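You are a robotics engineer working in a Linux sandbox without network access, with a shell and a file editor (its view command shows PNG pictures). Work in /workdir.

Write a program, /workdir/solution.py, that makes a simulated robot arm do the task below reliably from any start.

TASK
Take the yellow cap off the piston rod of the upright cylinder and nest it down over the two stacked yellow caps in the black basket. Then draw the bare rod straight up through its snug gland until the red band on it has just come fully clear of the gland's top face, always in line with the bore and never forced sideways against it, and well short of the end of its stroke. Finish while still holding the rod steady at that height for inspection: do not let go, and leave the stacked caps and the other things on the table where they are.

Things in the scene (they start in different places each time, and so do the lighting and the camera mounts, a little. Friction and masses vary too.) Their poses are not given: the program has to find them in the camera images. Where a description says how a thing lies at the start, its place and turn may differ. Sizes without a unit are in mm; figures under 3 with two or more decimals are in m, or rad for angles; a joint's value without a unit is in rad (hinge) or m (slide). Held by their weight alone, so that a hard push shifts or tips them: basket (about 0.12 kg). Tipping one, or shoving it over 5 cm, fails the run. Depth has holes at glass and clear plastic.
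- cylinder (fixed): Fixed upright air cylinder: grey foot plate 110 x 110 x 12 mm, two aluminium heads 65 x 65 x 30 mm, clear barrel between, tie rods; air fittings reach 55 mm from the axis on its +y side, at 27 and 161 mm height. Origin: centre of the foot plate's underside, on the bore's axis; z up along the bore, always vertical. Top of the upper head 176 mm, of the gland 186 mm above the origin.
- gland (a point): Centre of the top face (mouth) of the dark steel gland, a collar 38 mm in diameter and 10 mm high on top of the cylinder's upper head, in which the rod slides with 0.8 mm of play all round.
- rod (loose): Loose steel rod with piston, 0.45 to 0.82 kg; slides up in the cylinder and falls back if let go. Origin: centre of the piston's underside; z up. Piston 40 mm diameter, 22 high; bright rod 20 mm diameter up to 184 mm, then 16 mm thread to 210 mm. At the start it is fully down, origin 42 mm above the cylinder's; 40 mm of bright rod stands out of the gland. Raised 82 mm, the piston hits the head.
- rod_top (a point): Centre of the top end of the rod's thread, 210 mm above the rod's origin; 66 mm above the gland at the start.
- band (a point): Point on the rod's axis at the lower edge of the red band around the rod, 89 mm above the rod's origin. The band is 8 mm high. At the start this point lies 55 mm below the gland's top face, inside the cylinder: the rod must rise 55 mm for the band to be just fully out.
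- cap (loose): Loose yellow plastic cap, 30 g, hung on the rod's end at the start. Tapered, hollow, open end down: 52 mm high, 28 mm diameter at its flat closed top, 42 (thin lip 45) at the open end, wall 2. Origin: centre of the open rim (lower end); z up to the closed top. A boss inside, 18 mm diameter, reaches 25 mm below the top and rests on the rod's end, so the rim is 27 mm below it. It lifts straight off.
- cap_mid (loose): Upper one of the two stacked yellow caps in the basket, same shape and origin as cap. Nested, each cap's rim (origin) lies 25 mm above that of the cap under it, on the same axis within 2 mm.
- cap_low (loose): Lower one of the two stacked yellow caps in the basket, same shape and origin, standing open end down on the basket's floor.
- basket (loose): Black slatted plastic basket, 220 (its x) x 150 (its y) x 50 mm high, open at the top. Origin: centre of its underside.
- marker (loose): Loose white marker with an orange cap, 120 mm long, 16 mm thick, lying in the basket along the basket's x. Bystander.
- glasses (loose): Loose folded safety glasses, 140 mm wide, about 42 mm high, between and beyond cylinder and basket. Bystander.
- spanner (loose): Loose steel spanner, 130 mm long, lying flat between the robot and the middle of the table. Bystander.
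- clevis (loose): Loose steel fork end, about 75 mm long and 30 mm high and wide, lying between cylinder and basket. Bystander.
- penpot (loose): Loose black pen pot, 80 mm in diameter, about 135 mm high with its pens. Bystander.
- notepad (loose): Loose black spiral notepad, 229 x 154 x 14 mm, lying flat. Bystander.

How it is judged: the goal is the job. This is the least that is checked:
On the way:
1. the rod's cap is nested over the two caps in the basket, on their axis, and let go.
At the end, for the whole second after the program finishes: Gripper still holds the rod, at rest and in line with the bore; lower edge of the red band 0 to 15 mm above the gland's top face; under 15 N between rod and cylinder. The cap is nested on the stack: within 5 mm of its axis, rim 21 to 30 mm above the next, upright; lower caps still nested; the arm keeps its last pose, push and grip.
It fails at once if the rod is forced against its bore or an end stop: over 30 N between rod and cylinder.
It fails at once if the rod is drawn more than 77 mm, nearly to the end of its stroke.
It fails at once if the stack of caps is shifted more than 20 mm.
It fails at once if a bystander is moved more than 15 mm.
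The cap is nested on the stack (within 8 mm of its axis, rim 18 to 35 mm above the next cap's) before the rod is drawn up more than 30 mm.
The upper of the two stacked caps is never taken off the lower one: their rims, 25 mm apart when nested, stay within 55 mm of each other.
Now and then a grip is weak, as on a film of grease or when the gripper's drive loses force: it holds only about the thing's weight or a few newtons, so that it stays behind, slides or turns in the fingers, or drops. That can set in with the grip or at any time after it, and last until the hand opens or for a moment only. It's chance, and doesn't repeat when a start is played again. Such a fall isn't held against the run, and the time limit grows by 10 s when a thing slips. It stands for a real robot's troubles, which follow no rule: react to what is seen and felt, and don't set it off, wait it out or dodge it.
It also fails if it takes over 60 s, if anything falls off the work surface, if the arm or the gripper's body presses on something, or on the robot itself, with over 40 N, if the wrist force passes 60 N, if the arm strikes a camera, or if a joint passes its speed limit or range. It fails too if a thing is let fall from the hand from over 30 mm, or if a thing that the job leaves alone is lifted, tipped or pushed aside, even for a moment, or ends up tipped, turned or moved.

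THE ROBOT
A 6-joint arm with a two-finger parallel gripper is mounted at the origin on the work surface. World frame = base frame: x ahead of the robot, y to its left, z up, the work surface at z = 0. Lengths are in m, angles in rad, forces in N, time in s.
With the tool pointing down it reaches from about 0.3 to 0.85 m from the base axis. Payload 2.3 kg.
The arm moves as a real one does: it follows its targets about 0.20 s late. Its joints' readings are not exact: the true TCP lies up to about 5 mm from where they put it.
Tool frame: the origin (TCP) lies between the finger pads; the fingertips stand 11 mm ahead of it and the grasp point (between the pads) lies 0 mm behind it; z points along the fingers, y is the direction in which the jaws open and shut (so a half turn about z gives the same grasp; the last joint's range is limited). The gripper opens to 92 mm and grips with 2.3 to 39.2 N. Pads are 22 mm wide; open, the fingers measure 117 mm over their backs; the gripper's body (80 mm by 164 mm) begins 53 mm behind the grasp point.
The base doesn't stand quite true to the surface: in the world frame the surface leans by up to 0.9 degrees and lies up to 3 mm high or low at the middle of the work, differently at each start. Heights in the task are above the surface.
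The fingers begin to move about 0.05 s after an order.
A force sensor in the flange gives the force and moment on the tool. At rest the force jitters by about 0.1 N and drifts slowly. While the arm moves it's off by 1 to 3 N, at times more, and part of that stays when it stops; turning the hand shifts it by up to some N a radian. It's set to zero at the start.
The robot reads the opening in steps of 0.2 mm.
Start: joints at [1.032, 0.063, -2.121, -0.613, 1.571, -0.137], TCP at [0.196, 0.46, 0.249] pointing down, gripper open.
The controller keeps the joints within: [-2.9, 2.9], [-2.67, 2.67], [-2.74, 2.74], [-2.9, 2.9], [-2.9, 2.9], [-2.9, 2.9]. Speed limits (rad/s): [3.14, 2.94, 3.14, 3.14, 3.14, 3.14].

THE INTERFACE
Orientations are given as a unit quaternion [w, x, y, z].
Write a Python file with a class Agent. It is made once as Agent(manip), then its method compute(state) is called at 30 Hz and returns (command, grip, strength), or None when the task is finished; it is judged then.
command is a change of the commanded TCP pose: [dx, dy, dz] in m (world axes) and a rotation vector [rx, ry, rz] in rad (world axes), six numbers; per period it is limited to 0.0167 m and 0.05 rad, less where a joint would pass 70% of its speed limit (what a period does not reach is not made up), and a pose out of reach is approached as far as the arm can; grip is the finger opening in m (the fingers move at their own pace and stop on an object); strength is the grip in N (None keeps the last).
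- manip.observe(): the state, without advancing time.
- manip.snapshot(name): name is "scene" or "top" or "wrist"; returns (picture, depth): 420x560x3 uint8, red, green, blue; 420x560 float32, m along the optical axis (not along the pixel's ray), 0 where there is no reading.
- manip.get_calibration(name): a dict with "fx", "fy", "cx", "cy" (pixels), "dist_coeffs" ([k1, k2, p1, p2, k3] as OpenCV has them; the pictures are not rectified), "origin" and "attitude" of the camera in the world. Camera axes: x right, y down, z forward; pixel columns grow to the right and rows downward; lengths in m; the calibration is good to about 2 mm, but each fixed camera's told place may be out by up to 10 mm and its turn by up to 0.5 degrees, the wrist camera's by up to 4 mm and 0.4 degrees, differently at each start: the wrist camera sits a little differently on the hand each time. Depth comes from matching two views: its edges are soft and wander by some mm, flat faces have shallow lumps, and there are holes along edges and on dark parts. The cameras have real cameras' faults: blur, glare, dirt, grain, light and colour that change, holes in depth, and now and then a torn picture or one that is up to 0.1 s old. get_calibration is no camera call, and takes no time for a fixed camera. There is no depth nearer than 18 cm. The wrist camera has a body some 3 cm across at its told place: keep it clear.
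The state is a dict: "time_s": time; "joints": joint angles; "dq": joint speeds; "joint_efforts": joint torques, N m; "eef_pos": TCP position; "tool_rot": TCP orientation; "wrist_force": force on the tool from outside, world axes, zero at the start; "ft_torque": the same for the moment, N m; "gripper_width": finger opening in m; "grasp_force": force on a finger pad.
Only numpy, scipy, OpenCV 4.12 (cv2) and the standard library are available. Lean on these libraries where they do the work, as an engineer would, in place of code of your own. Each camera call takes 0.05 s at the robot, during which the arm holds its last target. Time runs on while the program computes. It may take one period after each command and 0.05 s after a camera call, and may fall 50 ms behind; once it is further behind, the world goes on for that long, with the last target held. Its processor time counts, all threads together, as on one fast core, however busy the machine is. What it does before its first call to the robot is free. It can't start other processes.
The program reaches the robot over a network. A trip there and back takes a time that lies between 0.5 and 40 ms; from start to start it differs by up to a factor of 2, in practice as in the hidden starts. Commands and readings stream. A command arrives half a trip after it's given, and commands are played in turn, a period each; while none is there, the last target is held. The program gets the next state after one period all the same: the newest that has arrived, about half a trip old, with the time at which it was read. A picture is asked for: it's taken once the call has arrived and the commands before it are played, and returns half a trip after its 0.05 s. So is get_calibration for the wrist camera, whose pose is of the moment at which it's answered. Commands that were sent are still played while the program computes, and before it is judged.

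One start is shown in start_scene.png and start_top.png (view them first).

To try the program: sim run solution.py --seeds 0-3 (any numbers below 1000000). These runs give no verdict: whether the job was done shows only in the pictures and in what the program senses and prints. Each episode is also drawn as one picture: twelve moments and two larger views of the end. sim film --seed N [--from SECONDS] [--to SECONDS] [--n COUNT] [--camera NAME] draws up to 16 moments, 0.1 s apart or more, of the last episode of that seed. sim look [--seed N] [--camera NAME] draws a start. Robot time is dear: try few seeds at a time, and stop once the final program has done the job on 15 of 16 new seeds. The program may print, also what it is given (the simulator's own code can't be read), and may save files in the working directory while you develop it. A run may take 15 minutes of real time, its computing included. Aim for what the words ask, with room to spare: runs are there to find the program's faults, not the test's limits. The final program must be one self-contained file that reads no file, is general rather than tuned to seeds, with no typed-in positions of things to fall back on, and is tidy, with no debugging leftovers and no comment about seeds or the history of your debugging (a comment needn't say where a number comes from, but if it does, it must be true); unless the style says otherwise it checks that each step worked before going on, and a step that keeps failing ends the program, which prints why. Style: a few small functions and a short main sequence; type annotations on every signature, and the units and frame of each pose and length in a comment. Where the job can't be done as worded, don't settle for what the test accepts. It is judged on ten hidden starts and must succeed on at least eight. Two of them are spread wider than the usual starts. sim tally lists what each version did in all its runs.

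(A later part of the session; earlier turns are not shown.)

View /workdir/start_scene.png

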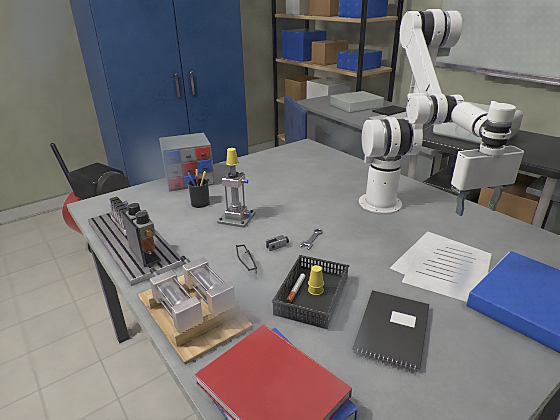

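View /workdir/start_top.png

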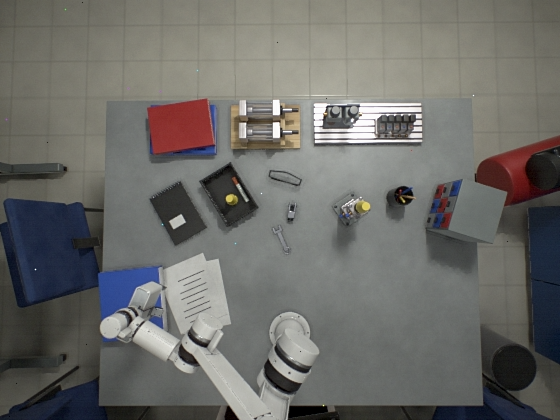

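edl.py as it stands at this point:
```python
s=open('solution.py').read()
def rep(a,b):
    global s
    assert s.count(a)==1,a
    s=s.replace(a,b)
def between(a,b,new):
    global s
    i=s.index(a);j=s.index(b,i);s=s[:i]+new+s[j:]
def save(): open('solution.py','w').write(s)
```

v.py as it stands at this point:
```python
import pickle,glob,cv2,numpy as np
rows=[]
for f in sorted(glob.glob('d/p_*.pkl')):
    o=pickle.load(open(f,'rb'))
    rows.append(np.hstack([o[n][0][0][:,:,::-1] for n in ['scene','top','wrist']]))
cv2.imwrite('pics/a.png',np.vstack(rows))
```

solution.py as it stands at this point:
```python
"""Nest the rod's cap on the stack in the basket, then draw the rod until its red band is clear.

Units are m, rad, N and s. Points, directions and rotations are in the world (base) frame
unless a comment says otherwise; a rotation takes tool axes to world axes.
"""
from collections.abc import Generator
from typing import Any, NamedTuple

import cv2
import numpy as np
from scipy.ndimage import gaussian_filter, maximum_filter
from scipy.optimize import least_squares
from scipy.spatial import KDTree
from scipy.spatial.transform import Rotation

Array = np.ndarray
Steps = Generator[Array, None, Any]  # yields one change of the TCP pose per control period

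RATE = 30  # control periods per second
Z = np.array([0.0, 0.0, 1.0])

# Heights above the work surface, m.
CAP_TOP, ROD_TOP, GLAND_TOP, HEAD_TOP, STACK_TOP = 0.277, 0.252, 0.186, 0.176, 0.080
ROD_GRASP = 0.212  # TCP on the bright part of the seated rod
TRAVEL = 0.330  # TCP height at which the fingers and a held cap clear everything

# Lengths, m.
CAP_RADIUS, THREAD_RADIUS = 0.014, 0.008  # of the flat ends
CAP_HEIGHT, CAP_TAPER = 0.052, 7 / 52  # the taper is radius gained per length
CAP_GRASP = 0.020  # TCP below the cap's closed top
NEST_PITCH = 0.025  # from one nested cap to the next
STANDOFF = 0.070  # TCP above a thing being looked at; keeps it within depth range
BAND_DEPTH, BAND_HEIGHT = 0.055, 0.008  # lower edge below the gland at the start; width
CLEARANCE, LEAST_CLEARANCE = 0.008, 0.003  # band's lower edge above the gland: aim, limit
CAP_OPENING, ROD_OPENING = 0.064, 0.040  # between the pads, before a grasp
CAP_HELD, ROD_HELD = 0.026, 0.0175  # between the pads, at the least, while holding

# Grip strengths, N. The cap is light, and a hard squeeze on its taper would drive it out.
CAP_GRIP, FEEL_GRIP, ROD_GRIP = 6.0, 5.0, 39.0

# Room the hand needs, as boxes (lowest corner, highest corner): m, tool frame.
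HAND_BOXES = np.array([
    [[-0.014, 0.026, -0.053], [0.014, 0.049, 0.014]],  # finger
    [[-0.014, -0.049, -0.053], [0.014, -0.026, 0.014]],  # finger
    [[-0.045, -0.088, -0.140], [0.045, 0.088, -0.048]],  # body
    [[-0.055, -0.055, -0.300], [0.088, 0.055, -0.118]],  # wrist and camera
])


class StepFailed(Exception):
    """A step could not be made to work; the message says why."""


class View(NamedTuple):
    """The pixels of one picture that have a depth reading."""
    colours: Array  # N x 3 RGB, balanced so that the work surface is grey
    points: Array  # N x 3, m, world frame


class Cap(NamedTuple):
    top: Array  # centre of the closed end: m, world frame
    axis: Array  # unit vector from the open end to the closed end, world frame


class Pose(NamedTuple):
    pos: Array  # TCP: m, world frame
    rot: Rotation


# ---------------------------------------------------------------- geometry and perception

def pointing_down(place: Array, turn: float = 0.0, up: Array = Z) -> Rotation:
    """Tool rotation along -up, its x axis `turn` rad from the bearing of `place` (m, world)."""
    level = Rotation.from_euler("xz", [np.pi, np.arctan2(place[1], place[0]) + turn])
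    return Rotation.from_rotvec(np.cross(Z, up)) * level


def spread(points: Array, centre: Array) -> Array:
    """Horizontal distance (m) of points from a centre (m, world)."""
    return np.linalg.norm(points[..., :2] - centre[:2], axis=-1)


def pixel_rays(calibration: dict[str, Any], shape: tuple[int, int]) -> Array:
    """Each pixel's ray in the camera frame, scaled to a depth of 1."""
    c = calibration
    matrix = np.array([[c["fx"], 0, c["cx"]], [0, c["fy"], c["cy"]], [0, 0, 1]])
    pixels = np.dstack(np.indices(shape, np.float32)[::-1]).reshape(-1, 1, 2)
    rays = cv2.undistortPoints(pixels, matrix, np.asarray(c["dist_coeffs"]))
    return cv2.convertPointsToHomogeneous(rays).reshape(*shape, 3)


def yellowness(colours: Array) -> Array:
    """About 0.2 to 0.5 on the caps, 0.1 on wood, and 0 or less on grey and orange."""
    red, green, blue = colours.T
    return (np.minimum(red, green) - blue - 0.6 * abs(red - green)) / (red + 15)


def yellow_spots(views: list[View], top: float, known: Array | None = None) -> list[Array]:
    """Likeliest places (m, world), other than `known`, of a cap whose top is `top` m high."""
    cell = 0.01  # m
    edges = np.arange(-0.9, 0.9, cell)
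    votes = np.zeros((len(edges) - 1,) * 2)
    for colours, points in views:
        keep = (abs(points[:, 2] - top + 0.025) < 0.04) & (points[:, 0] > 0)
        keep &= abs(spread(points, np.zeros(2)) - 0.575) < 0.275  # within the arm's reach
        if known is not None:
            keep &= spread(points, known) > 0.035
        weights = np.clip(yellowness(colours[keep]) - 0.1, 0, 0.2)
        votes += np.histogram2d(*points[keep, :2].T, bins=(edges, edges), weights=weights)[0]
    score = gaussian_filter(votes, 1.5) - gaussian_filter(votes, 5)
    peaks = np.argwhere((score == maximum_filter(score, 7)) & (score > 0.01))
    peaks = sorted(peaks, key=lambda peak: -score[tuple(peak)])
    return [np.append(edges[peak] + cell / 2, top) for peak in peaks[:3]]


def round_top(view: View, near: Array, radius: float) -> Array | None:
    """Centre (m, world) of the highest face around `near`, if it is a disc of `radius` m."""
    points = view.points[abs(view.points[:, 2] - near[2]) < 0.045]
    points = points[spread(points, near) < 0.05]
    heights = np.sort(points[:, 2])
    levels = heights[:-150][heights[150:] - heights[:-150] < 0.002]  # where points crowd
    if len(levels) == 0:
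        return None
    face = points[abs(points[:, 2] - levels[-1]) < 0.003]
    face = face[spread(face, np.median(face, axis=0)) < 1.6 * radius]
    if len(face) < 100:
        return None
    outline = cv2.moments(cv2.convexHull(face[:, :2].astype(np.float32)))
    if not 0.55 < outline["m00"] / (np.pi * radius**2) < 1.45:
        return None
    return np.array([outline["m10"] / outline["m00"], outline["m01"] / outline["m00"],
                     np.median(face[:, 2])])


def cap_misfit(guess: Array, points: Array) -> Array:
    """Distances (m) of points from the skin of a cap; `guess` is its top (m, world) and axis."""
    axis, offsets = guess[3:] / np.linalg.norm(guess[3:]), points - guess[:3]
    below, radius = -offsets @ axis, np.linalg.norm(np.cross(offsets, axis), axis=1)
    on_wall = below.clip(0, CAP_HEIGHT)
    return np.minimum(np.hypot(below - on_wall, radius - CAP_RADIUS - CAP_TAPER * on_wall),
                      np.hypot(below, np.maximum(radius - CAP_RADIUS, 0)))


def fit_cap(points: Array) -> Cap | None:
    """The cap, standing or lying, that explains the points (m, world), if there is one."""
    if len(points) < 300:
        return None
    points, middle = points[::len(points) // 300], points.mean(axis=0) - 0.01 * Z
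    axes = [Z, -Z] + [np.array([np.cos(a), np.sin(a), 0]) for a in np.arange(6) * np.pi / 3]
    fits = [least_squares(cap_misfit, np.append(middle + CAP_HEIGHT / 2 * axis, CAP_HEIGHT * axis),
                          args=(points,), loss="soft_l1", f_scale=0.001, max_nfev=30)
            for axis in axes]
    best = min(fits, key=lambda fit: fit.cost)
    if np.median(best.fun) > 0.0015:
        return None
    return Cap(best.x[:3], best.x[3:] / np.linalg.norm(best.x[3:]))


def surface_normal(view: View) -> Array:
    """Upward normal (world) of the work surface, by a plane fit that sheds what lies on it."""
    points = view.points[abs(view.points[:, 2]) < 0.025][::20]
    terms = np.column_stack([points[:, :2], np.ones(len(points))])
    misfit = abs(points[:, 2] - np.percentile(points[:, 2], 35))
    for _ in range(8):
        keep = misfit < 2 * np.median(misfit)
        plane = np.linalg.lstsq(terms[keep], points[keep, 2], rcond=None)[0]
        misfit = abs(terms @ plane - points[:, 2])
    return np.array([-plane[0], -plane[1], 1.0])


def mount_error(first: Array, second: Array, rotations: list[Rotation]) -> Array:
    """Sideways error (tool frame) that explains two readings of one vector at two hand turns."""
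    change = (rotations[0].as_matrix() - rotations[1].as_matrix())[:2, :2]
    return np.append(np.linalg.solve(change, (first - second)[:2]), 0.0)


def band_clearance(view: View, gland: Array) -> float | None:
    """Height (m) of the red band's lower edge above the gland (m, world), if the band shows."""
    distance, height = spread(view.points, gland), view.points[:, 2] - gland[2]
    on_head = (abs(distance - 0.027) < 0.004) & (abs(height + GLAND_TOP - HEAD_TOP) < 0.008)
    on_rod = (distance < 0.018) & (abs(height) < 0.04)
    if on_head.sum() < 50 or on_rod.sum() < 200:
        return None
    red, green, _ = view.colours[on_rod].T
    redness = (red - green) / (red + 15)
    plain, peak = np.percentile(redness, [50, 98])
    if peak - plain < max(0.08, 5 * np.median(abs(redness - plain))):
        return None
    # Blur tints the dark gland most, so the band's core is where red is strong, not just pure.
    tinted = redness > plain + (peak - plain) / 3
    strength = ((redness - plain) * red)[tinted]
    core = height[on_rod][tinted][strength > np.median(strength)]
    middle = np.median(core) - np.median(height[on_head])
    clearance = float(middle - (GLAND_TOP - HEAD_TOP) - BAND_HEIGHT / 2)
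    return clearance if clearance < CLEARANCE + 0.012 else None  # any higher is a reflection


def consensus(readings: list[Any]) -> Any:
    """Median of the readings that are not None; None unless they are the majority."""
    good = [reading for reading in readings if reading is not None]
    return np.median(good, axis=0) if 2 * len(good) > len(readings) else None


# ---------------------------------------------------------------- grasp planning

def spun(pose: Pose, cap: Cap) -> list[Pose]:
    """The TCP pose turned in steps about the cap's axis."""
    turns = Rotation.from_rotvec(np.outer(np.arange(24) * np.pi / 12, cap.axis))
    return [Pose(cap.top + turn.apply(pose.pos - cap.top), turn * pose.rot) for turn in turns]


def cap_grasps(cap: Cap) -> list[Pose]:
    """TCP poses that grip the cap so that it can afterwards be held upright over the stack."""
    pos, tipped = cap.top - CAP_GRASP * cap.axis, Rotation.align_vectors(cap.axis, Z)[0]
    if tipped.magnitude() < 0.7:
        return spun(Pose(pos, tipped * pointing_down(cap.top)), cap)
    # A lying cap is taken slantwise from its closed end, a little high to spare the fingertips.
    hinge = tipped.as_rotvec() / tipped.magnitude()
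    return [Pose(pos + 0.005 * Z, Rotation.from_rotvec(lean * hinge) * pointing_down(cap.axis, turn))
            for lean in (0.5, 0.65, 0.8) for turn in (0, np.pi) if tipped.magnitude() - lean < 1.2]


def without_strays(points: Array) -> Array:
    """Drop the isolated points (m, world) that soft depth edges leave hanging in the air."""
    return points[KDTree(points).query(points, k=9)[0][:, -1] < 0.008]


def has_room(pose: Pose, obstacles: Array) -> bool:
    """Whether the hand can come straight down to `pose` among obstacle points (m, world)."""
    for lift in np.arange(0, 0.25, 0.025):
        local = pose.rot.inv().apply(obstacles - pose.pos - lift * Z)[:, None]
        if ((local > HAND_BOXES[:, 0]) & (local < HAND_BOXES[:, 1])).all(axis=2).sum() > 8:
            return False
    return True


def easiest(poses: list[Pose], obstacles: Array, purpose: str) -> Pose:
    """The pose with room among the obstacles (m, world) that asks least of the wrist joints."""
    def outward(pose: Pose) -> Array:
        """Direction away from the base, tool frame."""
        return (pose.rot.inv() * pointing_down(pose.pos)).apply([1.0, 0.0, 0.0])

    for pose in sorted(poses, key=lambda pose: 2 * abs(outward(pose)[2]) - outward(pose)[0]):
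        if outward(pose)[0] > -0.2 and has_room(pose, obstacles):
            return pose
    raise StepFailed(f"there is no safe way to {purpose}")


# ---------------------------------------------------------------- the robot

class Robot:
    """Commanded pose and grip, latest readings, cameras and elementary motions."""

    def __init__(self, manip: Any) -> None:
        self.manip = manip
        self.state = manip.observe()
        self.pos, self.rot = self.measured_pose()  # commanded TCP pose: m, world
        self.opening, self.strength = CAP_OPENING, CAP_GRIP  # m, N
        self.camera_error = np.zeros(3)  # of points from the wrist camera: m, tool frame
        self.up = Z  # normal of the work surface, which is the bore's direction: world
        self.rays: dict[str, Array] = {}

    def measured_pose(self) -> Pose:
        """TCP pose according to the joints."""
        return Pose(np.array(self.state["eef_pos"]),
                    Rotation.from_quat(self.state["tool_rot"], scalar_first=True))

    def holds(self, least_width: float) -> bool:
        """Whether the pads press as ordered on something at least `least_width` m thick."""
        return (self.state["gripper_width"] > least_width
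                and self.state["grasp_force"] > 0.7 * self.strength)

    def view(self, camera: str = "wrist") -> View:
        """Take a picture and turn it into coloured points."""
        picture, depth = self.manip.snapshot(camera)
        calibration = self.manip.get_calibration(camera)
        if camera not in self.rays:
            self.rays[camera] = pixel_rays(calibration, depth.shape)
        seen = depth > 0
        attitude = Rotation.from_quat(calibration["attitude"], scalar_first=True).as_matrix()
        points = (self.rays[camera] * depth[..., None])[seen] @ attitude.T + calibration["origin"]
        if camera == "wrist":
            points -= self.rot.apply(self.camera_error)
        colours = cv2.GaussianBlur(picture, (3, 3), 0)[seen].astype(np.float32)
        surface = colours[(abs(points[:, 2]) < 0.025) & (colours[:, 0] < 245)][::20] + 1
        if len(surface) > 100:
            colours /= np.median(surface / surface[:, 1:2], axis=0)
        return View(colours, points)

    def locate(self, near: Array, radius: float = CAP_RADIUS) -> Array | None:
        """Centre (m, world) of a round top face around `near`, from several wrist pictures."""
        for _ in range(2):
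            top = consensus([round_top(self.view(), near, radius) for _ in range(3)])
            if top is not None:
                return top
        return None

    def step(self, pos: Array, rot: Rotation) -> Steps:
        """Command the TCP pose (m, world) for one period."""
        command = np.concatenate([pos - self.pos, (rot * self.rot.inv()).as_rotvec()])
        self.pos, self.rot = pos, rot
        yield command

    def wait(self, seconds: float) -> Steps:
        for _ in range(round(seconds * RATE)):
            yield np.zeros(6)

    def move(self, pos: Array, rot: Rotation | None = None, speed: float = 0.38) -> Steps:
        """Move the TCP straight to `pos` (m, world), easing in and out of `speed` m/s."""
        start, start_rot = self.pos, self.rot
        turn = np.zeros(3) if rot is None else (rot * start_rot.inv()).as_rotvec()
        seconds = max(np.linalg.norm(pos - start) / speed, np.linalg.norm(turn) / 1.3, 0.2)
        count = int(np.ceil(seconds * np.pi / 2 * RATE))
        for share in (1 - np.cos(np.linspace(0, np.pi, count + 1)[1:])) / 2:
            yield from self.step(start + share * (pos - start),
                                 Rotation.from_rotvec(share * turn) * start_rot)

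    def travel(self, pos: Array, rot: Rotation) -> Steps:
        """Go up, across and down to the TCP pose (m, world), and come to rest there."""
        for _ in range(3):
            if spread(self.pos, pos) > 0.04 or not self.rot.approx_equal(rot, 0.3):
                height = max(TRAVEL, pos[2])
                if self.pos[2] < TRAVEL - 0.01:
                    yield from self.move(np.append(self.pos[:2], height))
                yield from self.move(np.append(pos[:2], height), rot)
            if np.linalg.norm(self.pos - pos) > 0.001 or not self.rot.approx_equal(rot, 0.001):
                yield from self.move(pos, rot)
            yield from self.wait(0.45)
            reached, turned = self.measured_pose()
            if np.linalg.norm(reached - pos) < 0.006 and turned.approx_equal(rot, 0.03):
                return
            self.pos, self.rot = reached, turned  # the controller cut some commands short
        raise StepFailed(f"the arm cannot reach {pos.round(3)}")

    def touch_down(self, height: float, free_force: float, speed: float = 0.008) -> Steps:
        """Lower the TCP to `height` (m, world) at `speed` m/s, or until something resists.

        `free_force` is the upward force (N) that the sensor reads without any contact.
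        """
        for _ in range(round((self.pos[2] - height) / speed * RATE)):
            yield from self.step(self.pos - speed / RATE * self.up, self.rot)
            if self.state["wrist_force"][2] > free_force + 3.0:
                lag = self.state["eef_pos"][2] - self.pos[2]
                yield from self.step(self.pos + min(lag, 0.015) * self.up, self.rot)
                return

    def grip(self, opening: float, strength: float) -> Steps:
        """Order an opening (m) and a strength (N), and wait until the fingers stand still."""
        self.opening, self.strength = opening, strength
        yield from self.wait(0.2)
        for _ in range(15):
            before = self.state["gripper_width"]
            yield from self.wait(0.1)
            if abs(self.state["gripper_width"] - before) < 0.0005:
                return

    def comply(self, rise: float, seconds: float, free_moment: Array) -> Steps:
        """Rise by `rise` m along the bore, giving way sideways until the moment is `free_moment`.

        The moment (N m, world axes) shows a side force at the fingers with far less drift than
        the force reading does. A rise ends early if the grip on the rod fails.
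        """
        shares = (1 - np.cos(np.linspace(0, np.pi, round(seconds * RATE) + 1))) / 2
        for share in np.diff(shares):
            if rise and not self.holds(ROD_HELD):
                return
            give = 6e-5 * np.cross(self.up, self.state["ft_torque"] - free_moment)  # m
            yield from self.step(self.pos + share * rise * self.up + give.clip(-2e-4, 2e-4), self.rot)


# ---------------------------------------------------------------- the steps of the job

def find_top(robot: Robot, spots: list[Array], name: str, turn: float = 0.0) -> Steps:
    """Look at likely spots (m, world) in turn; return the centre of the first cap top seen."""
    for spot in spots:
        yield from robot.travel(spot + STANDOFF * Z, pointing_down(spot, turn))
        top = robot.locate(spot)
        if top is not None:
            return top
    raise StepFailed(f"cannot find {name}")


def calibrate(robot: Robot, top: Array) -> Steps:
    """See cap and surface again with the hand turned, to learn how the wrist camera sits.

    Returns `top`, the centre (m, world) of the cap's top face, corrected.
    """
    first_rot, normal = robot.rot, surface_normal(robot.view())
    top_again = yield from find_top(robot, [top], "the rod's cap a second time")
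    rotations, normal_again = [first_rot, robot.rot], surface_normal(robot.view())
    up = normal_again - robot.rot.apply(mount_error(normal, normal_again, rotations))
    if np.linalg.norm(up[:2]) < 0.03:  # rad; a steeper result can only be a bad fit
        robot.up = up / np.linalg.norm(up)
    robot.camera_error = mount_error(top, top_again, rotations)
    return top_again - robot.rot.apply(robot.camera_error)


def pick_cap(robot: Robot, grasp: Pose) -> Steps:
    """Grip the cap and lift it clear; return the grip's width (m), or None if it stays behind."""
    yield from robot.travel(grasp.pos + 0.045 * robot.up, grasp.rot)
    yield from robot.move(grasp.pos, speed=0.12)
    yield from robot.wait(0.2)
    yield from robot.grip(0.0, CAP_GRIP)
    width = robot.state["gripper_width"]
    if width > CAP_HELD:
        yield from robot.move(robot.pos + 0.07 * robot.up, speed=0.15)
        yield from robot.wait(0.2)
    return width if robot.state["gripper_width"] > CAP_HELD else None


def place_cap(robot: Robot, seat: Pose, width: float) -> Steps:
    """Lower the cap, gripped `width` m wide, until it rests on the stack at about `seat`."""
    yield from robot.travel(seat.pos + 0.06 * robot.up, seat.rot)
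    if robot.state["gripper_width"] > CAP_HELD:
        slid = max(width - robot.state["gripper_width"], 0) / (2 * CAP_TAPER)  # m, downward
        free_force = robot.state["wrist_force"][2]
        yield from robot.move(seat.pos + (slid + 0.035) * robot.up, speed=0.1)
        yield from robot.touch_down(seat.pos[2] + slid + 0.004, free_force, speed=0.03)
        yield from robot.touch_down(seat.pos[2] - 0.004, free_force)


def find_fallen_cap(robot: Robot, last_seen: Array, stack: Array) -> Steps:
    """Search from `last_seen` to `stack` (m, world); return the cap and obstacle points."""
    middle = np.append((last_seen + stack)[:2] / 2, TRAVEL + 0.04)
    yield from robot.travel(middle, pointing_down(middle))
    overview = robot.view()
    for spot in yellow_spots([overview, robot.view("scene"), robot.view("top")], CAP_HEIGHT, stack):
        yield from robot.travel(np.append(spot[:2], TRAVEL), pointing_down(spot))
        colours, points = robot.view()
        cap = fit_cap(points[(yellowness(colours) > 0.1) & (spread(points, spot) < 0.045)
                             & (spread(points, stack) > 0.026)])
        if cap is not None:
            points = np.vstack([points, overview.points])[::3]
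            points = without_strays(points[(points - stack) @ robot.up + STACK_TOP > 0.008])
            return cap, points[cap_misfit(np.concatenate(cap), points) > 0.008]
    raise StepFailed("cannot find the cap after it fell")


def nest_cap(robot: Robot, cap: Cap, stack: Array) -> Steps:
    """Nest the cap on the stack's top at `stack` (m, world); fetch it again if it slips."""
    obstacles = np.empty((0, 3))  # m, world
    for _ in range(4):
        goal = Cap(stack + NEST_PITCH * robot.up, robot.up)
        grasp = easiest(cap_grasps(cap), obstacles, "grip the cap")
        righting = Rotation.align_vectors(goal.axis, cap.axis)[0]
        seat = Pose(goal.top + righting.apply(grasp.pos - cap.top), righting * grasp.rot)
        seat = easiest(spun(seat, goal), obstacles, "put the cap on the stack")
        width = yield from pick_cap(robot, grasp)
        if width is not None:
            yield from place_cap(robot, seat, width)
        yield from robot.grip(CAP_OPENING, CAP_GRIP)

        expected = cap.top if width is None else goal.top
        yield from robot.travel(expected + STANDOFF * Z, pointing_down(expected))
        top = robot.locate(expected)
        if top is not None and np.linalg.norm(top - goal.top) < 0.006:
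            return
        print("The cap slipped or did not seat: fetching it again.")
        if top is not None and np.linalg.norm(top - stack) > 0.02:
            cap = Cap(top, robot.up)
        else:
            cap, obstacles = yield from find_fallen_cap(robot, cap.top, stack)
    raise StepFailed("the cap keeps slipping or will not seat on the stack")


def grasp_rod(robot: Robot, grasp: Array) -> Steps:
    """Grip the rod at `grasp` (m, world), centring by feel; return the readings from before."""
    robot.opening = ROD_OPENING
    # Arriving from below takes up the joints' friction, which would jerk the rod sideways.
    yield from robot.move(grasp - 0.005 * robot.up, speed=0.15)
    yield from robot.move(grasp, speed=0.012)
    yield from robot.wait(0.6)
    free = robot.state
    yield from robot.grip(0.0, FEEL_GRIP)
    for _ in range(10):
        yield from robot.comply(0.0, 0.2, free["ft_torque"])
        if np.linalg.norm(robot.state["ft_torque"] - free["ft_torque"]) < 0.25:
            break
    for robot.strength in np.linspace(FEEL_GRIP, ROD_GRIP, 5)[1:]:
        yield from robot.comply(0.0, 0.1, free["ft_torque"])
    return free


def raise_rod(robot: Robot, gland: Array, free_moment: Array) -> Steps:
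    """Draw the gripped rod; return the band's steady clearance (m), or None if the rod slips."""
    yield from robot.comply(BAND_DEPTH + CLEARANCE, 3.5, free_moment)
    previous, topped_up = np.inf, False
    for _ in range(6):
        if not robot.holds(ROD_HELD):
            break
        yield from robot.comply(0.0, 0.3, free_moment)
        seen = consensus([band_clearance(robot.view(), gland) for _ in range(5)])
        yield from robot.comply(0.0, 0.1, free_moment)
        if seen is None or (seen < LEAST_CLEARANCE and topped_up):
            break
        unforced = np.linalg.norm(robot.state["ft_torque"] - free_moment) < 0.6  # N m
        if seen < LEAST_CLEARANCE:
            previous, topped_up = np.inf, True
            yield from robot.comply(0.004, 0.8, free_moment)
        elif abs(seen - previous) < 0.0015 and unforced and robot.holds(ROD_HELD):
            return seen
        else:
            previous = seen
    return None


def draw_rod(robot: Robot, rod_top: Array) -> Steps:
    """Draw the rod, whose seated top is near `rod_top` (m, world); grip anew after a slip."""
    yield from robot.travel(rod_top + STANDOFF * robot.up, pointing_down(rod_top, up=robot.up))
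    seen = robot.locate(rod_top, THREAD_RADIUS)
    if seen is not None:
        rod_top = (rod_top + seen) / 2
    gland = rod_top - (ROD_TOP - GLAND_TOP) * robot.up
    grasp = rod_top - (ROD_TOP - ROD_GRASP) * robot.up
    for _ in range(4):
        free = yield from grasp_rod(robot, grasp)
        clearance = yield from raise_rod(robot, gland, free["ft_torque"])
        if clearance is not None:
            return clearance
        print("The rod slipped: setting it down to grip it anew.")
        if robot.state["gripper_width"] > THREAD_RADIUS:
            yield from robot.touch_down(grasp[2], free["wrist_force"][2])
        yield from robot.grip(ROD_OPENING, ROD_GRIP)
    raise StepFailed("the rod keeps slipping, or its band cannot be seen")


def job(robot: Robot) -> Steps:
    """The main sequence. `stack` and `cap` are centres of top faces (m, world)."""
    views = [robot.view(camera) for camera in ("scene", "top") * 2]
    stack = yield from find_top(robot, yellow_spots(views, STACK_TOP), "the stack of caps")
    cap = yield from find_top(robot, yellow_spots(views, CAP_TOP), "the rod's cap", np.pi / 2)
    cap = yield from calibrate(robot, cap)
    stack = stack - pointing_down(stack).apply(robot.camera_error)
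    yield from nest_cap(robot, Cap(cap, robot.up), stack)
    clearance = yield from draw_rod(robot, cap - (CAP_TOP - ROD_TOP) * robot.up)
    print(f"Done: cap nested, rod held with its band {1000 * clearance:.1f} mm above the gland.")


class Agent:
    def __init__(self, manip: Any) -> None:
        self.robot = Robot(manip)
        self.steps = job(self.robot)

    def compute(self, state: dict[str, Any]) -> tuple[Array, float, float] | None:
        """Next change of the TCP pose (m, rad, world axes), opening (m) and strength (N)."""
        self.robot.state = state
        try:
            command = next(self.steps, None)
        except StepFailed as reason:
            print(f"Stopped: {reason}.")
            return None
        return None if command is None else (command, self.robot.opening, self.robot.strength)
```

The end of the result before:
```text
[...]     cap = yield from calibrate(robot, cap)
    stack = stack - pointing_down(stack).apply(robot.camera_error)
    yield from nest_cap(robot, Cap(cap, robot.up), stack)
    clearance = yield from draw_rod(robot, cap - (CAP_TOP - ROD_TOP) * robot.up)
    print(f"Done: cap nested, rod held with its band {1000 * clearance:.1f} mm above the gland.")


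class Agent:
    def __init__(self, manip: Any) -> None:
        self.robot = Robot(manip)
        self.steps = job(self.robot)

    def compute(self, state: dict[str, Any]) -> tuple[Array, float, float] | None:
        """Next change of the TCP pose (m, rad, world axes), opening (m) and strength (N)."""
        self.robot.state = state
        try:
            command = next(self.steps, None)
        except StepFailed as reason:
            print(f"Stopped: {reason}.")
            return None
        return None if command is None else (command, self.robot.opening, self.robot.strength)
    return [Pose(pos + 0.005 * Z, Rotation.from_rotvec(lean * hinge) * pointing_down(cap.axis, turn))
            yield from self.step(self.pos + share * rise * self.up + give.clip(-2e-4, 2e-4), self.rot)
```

```bash
cd /workdir; python3 - <<'E'
import glob,pickle
for f in glob.glob('d/r_*.pkl'):
    log,_=pickle.load(open(f,'rb'));w=[s['gripper_width'] for t,p,s in log if t in('pick_cap','place_cap') and s['grasp_force']>5][2:];print(round((max(w)-min(w))*1e3,1),end=' ')
from edl import *
rep("return the grip's width (m), or None if it stays behind.","return the grip's width (m), or None if it slips.")
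rep('''    return width if robot.state["gripper_width"] > CAP_HELD else None
''','''        if robot.holds(width - 0.001):
            return width
    if robot.state["gripper_width"] > CAP_HELD:  # still in the fingers, but sliding: put it back
        yield from place_cap(robot, grasp, width)
    return None
''')
rep("until it rests on the stack at about `seat`.","until it comes to rest with the TCP near `seat`.")
rep("if top is not None and np.linalg.norm(top - goal.top) < 0.006:","if top is not None and abs(top[2] - goal.top[2]) < 0.004 and spread(top, goal.top) < 0.008:")
rep('''        else:
            cap, obstacles''','''        else:
            stack = stack if top is None else top
            cap, obstacles''')
rep('''    for robot.strength in np.linspace(FEEL_GRIP, ROD_GRIP, 5)[1:]:
''','''    for strength in np.linspace(FEEL_GRIP, ROD_GRIP, 5)[1:]:
        robot.strength = strength
''')
rep('''    hinge = tipped.as_rotvec() / tipped.magnitude()
    return [Pose(pos + 0.005 * Z, ''','''    pos, hinge = pos + 0.005 * Z, tipped.as_rotvec() / tipped.magnitude()
    return [Pose(pos, ''')
rep('''            give = 6e-5 * np.cross(self.up, self.state["ft_torque"] - free_moment)  # m
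            yield from self.step(self.pos + share * rise * self.up + give.clip(-2e-4, 2e-4), self.rot)''','''            moment = self.state["ft_torque"] - free_moment
            give = np.clip(6e-5 * np.cross(self.up, moment), -2e-4, 2e-4)  # m, world
            yield from self.step(self.pos + share * rise * self.up + give, self.rot)''')
rep('''with far less drift than
        the force''','''with less drift than
        the force''')
rep('"The rod slipped: setting it down to grip it anew."','"The rod slipped or is not steady at height: setting it down to grip it anew."')
save()
E
awk 'length>100' solution.py; sim run solution.py --seeds 100-115; sim tally | tail -2
```

```text
0.0 0.0 0.0 0.0 0.0 0.0 0.0 0.0 seed 100: ran (36.11 s, 0.16 s of it while the program computed)
  peaks (forces smoothed over 0.04 s; joint_speed as a share of its limit): {'wrist_N': 7.03, 'joint_speed': 0.39}
  printed:
    Done: cap nested, rod held with its band 6.0 mm above the gland.
seed 101: ran (32.83 s, 0.16 s of it while the program computed)
  peaks (forces smoothed over 0.04 s; joint_speed as a share of its limit): {'wrist_N': 6.71, 'joint_speed': 0.51}
  printed:
    Done: cap nested, rod held with its band 9.1 mm above the gland.
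seed 102: ran (40.82 s, 0.05 s of it while the program computed)
  peaks (forces smoothed over 0.04 s; joint_speed as a share of its limit): {'wrist_N': 8.31, 'joint_speed': 0.4}
  printed:
    The cap slipped or did not seat: fetching it again.
    Done: cap nested, rod held with its band 7.0 mm above the gland.
seed 103: ran (34.3 s, 0.11 s of it while the program computed)
  peaks (forces smoothed over 0.04 s; joint_speed as a share of its limit): {'wrist_N': 7.76, 'joint_speed': 0.44}
  printed:
    Done: cap nested, rod held with its band 8.5 mm above the gland.
seed 104: ran (37.08 s, 0.05 s of it while the program computed)
  peaks (forces smoothed over 0.04 s; joint_speed as a share of its limit): {'wrist_N': 7.63, 'joint_speed': 0.41}
  printed:
    Done: cap nested, rod held with its band 8.1 mm above the gland.
seed 105: ran (37.24 s, 0.06 s of it while the program computed)
  peaks (forces smoothed over 0.04 s; joint_speed as a share of its limit): {'wrist_N': 6.8, 'joint_speed': 0.4}
  printed:
    Done: cap nested, rod held with its band 8.9 mm above the gland.
seed 106: ran (33.94 s, 0.05 s of it while the program computed)
  peaks (forces smoothed over 0.04 s; joint_speed as a share of its limit): {'wrist_N': 7.3, 'joint_speed': 0.44}
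  printed:
    Done: cap nested, rod held with its band 9.0 mm above the gland.
seed 107: ran (36.97 s, 0.05 s of it while the program computed)
  peaks (forces smoothed over 0.04 s; joint_speed as a share of its limit): {'wrist_N': 6.57, 'joint_speed': 0.4}
  printed:
    Done: cap nested, rod held with its band 6.5 mm above the gland.
seed 108: ran (37.58 s, 0.05 s of it while the program computed)
  peaks (forces smoothed over 0.04 s; joint_speed as a share of its limit): {'wrist_N': 7.28, 'joint_speed': 0.4}
  printed:
    Done: cap nested, rod held with its band 8.4 mm above the gland.
seed 109: ran (35.53 s, 0.05 s of it while the program computed)
  peaks (forces smoothed over 0.04 s; joint_speed as a share of its limit): {'wrist_N': 6.99, 'joint_speed': 0.4}
  printed:
    Done: cap nested, rod held with its band 7.7 mm above the gland.
seed 110: ran (34.21 s, 0.06 s of it while the program computed)
  peaks (forces smoothed over 0.04 s; joint_speed as a share of its limit): {'wrist_N': 8.28, 'joint_speed': 0.51}
  printed:
    Done: cap nested, rod held with its band 5.3 mm above the gland.
seed 111: ran (45.02 s)
  peaks (forces smoothed over 0.04 s; joint_speed as a share of its limit): {'wrist_N': 7.7, 'joint_speed': 0.4}
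  printed:
    The rod slipped or is not steady at height: setting it down to grip it anew.
    Done: cap nested, rod held with its band 7.9 mm above the gland.
seed 112: ran (37.62 s, 0.1 s of it while the program computed)
  peaks (forces smoothed over 0.04 s; joint_speed as a share of its limit): {'wrist_N': 7.7, 'joint_speed': 0.4}
  printed:
    Done: cap nested, rod held with its band 8.4 mm above the gland.
seed 113: ran (36.41 s, 0.05 s of it while the program computed)
  peaks (forces smoothed over 0.04 s; joint_speed as a share of its limit): {'wrist_N': 6.67, 'joint_speed': 0.4}
  printed:
    Done: cap nested, rod held with its band 8.2 mm above the gland.
seed 114: ran (33.67 s, 0.05 s of it while the program computed)
  peaks (forces smoothed over 0.04 s; joint_speed as a share of its limit): {'wrist_N': 15.06, 'joint_speed': 0.51}
  printed:
    Done: cap nested, rod held with its band 7.5 mm above the gland.
seed 115: ran (35.0 s)
  peaks (forces smoothed over 0.04 s; joint_speed as a share of its limit): {'wrist_N': 7.57, 'joint_speed': 0.4}
  printed:
    Done: cap nested, rod held with its band 5.7 mm above the gland.
seed 100 drawn, picture: /workdir/pics/film_46_100.png
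seed 101 drawn, picture: /workdir/pics/film_46_101.png
seed 102 drawn, picture: /workdir/pics/film_46_102.png
seed 103 drawn, picture: /workdir/pics/film_46_103.png
seed 104 drawn, picture: /workdir/pics/film_46_104.png
seed 105 drawn, picture: /workdir/pics/film_46_105.png
seed 106 drawn, picture: /workdir/pics/film_46_106.png
seed 107 drawn, picture: /workdir/pics/film_46_107.png
seed 108 drawn, picture: /workdir/pics/film_46_108.png
seed 109 drawn, picture: /workdir/pics/film_46_109.png
seed 110 drawn, picture: /workdir/pics/film_46_110.png
seed 111 drawn, picture: /workdir/pics/film_46_111.png
seed 112 drawn, picture: /workdir/pics/film_46_112.png
seed 113 drawn, picture: /workdir/pics/film_46_113.png
seed 114 drawn, picture: /workdir/pics/film_46_114.png
seed 115 drawn, picture: /workdir/pics/film_46_115.png
16 run
version 7, dev.py: 8 runs, on seeds 20-27; peak wrist force 9 N, highest fall 0 mm, largest shift of a thing to be left alone 0 mm
version 8, solution.py as it stands: 16 runs, on seeds 100-115; peak wrist force 15 N, highest fall 11 mm, largest shift of a thing to be left alone 0 mm
```

```bash
cd /workdir; python3 - <<'E'
import cv2,numpy as np
t=[]
for s in range(100,116):
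    im=cv2.imread(f'pics/film_46_{s}.png')
    a=cv2.resize(im[850:1050,220:420],(270,270));b=cv2.resize(im[490:660,950:1150],(318,270))
    cv2.putText(a,str(s),(3,20),0,.7,(0,255,0),2);t.append(np.hstack([a,b[:,:270]]))
cv2.imwrite('pics/a.png',np.vstack([np.hstack(t[i:i+4]) for i in range(0,16,4)]))
E
sim film --seed 114 --from 25.5 --to 33.6 --n 12 --camera wrist
```

View /workdir/pics/a.png

```text
picture: /workdir/pics/part_1_114.png
```

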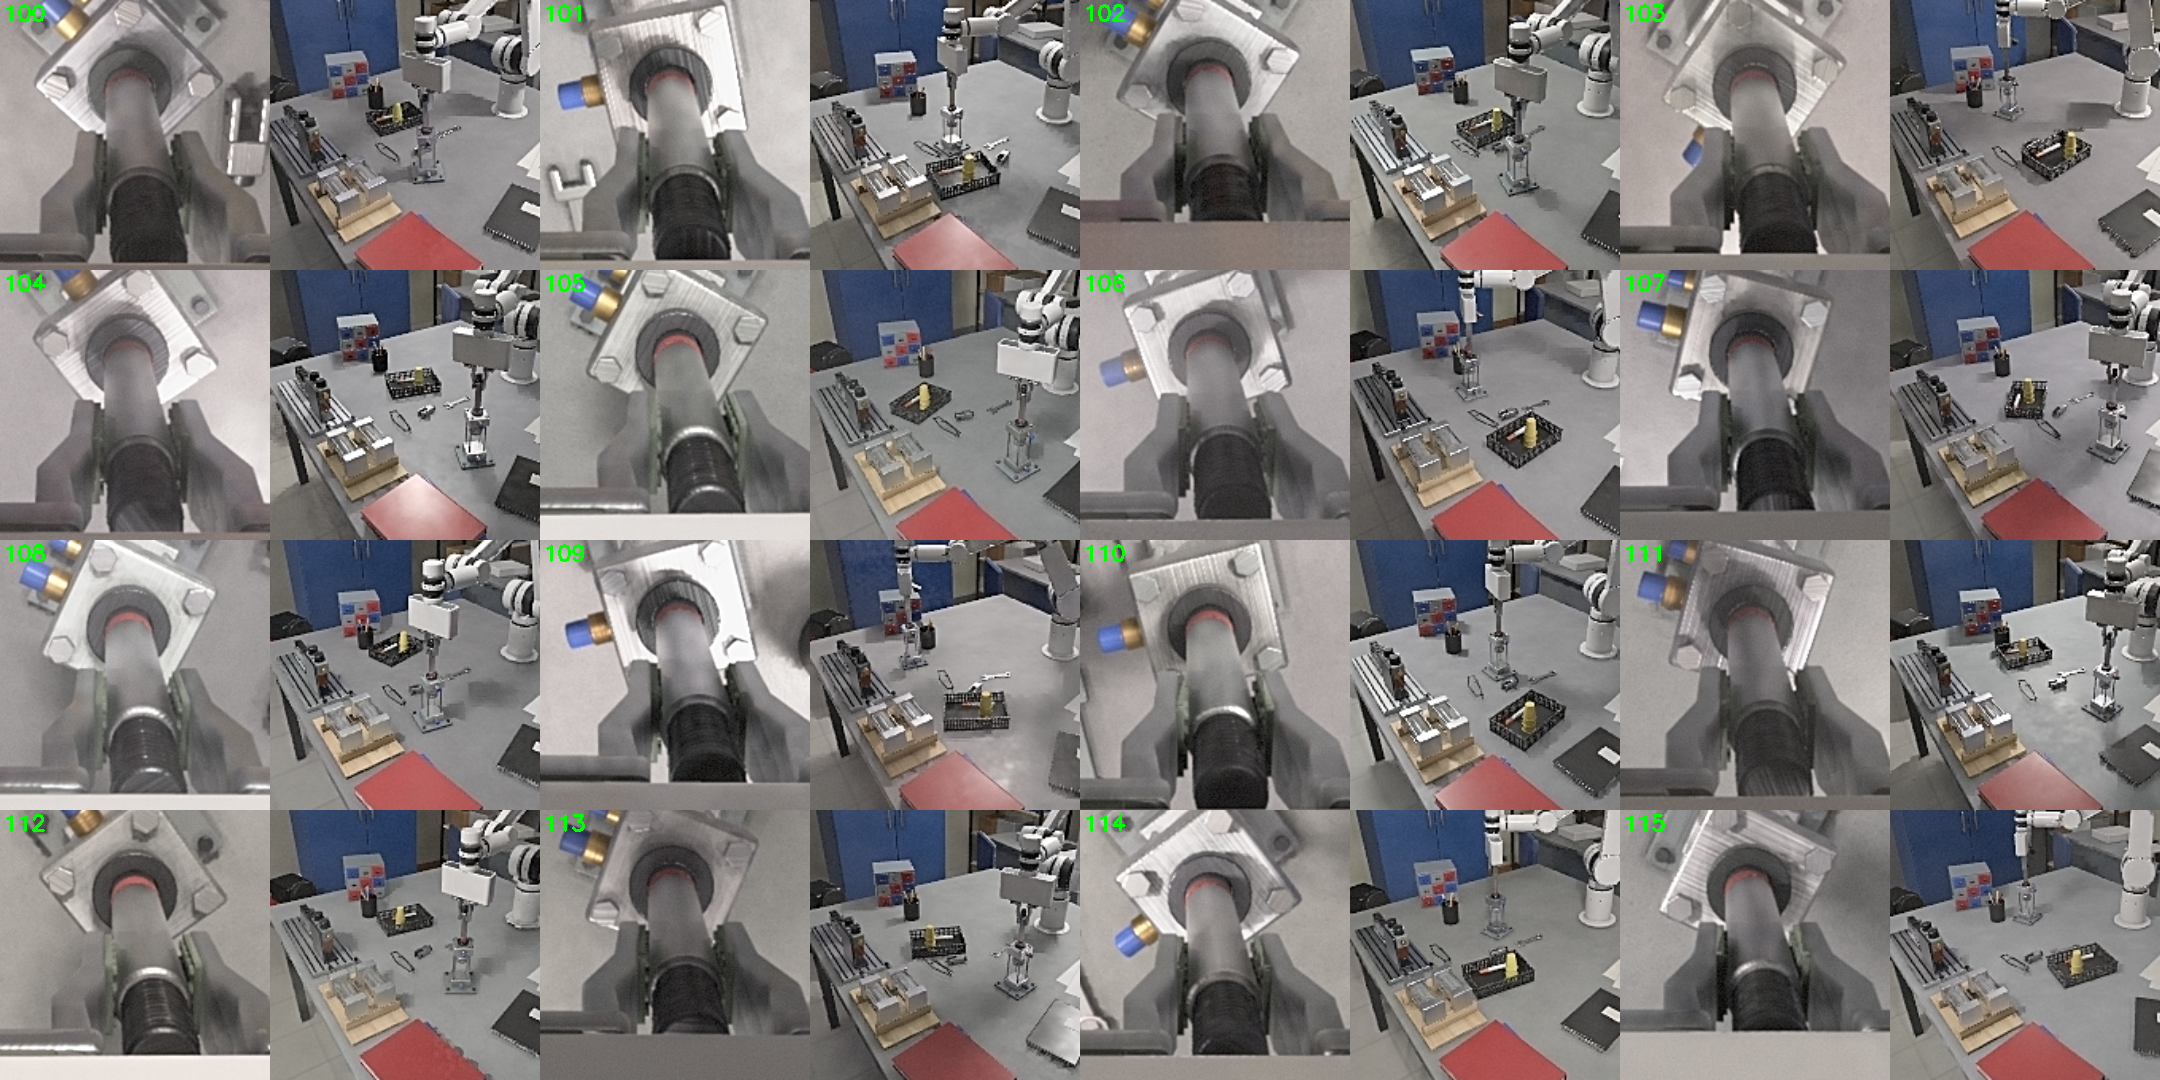

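```bash
cd /workdir; rm -f d/r_*; cat solution.py devtail.py > dev.py; sim run dev.py --seeds 114
```

View /workdir/pics/part_1_114.png

```text
seed 114: ran (34.33 s, 0.1 s of it while the program computed)
  peaks (forces smoothed over 0.04 s; joint_speed as a share of its limit): {'wrist_N': 7.41, 'joint_speed': 0.51}
  printed:
        4.2 [596.9 119.4  78.4] 0
        7.4 [ 443.  -196.4  276.5] 0
        10.3 [ 442.7 -197.4  276.5] 0
    10.3 calibrate [ 442.4 -196.7  276.5]  (array([0.5, 0.4, 0. ]), array([-8.6, 17.9]))
    13.9 pick_cap 34.8 Mmax 0.26 Mend 0.11 Fz -2.1..3.5 
    18.0 touch_down None Mmax 0.13 Mend 0.09 Fz -1.2..0.8 
    18.7 touch_down None Mmax 0.10 Mend 0.10 Fz -1.2..3.9 
    18.7 place_cap None Mmax 0.16 Mend 0.10 Fz -2.3..3.9 
        20.1 [596.2 119.8 104.5] 0
        23.5 [ 441.8 -196.9  251.5] 0
    27.4 grasp_rod  Mmax 0.41 Mend 0.26 Fz -1.7..0.5 
        31.2 7.6 [7.1, 7.6, 7.3, 7.6, 7.8]
        32.2 7.9 [7.9, 6.9, 8.6, 5.8, 8.6]
    33.0 raise_rod 7.9 Mmax 0.55 Mend 0.14 Fz -8.6..0.0 
    Done: cap nested, rod held with its band 7.9 mm above the gland.
    d/r_461189.pkl
seed 114 drawn, picture: /workdir/pics/film_47_114.png
1 run
```

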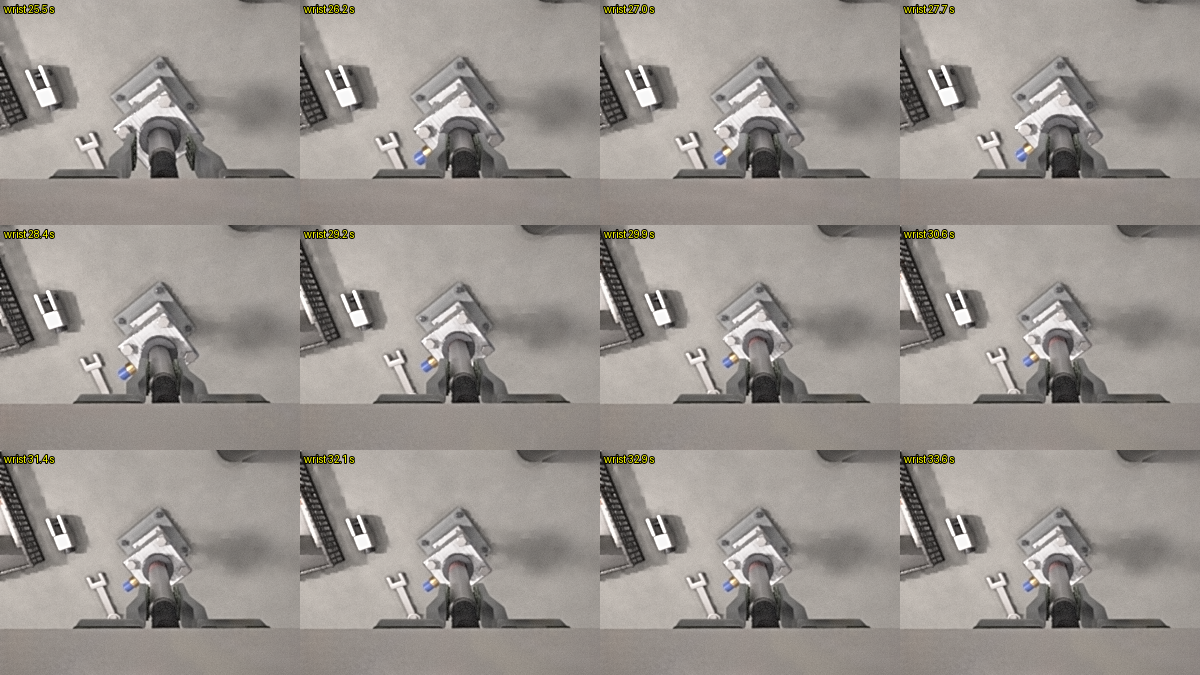

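```bash
cd /workdir; rm -rf d __pycache__ probe.py probe2.py dev.py devi.py devtail.py inj_cap.py inj_rod.py ed.py edl.py tr.py v.py v[2-9].py; ls; wc -l solution.py; sim tally | tail -3
```

```text
pics
solution.py
start_scene.png
start_top.png
559 solution.py
version 7, dev.py: 8 runs, on seeds 20-27; peak wrist force 9 N, highest fall 0 mm, largest shift of a thing to be left alone 0 mm
version 8, solution.py as it stands: 16 runs, on seeds 100-115; peak wrist force 15 N, highest fall 11 mm, largest shift of a thing to be left alone 0 mm
version 9, dev.py: 1 runs, on seeds 114; peak wrist force 7 N, highest fall 0 mm, largest shift of a thing to be left alone 0 mm
```

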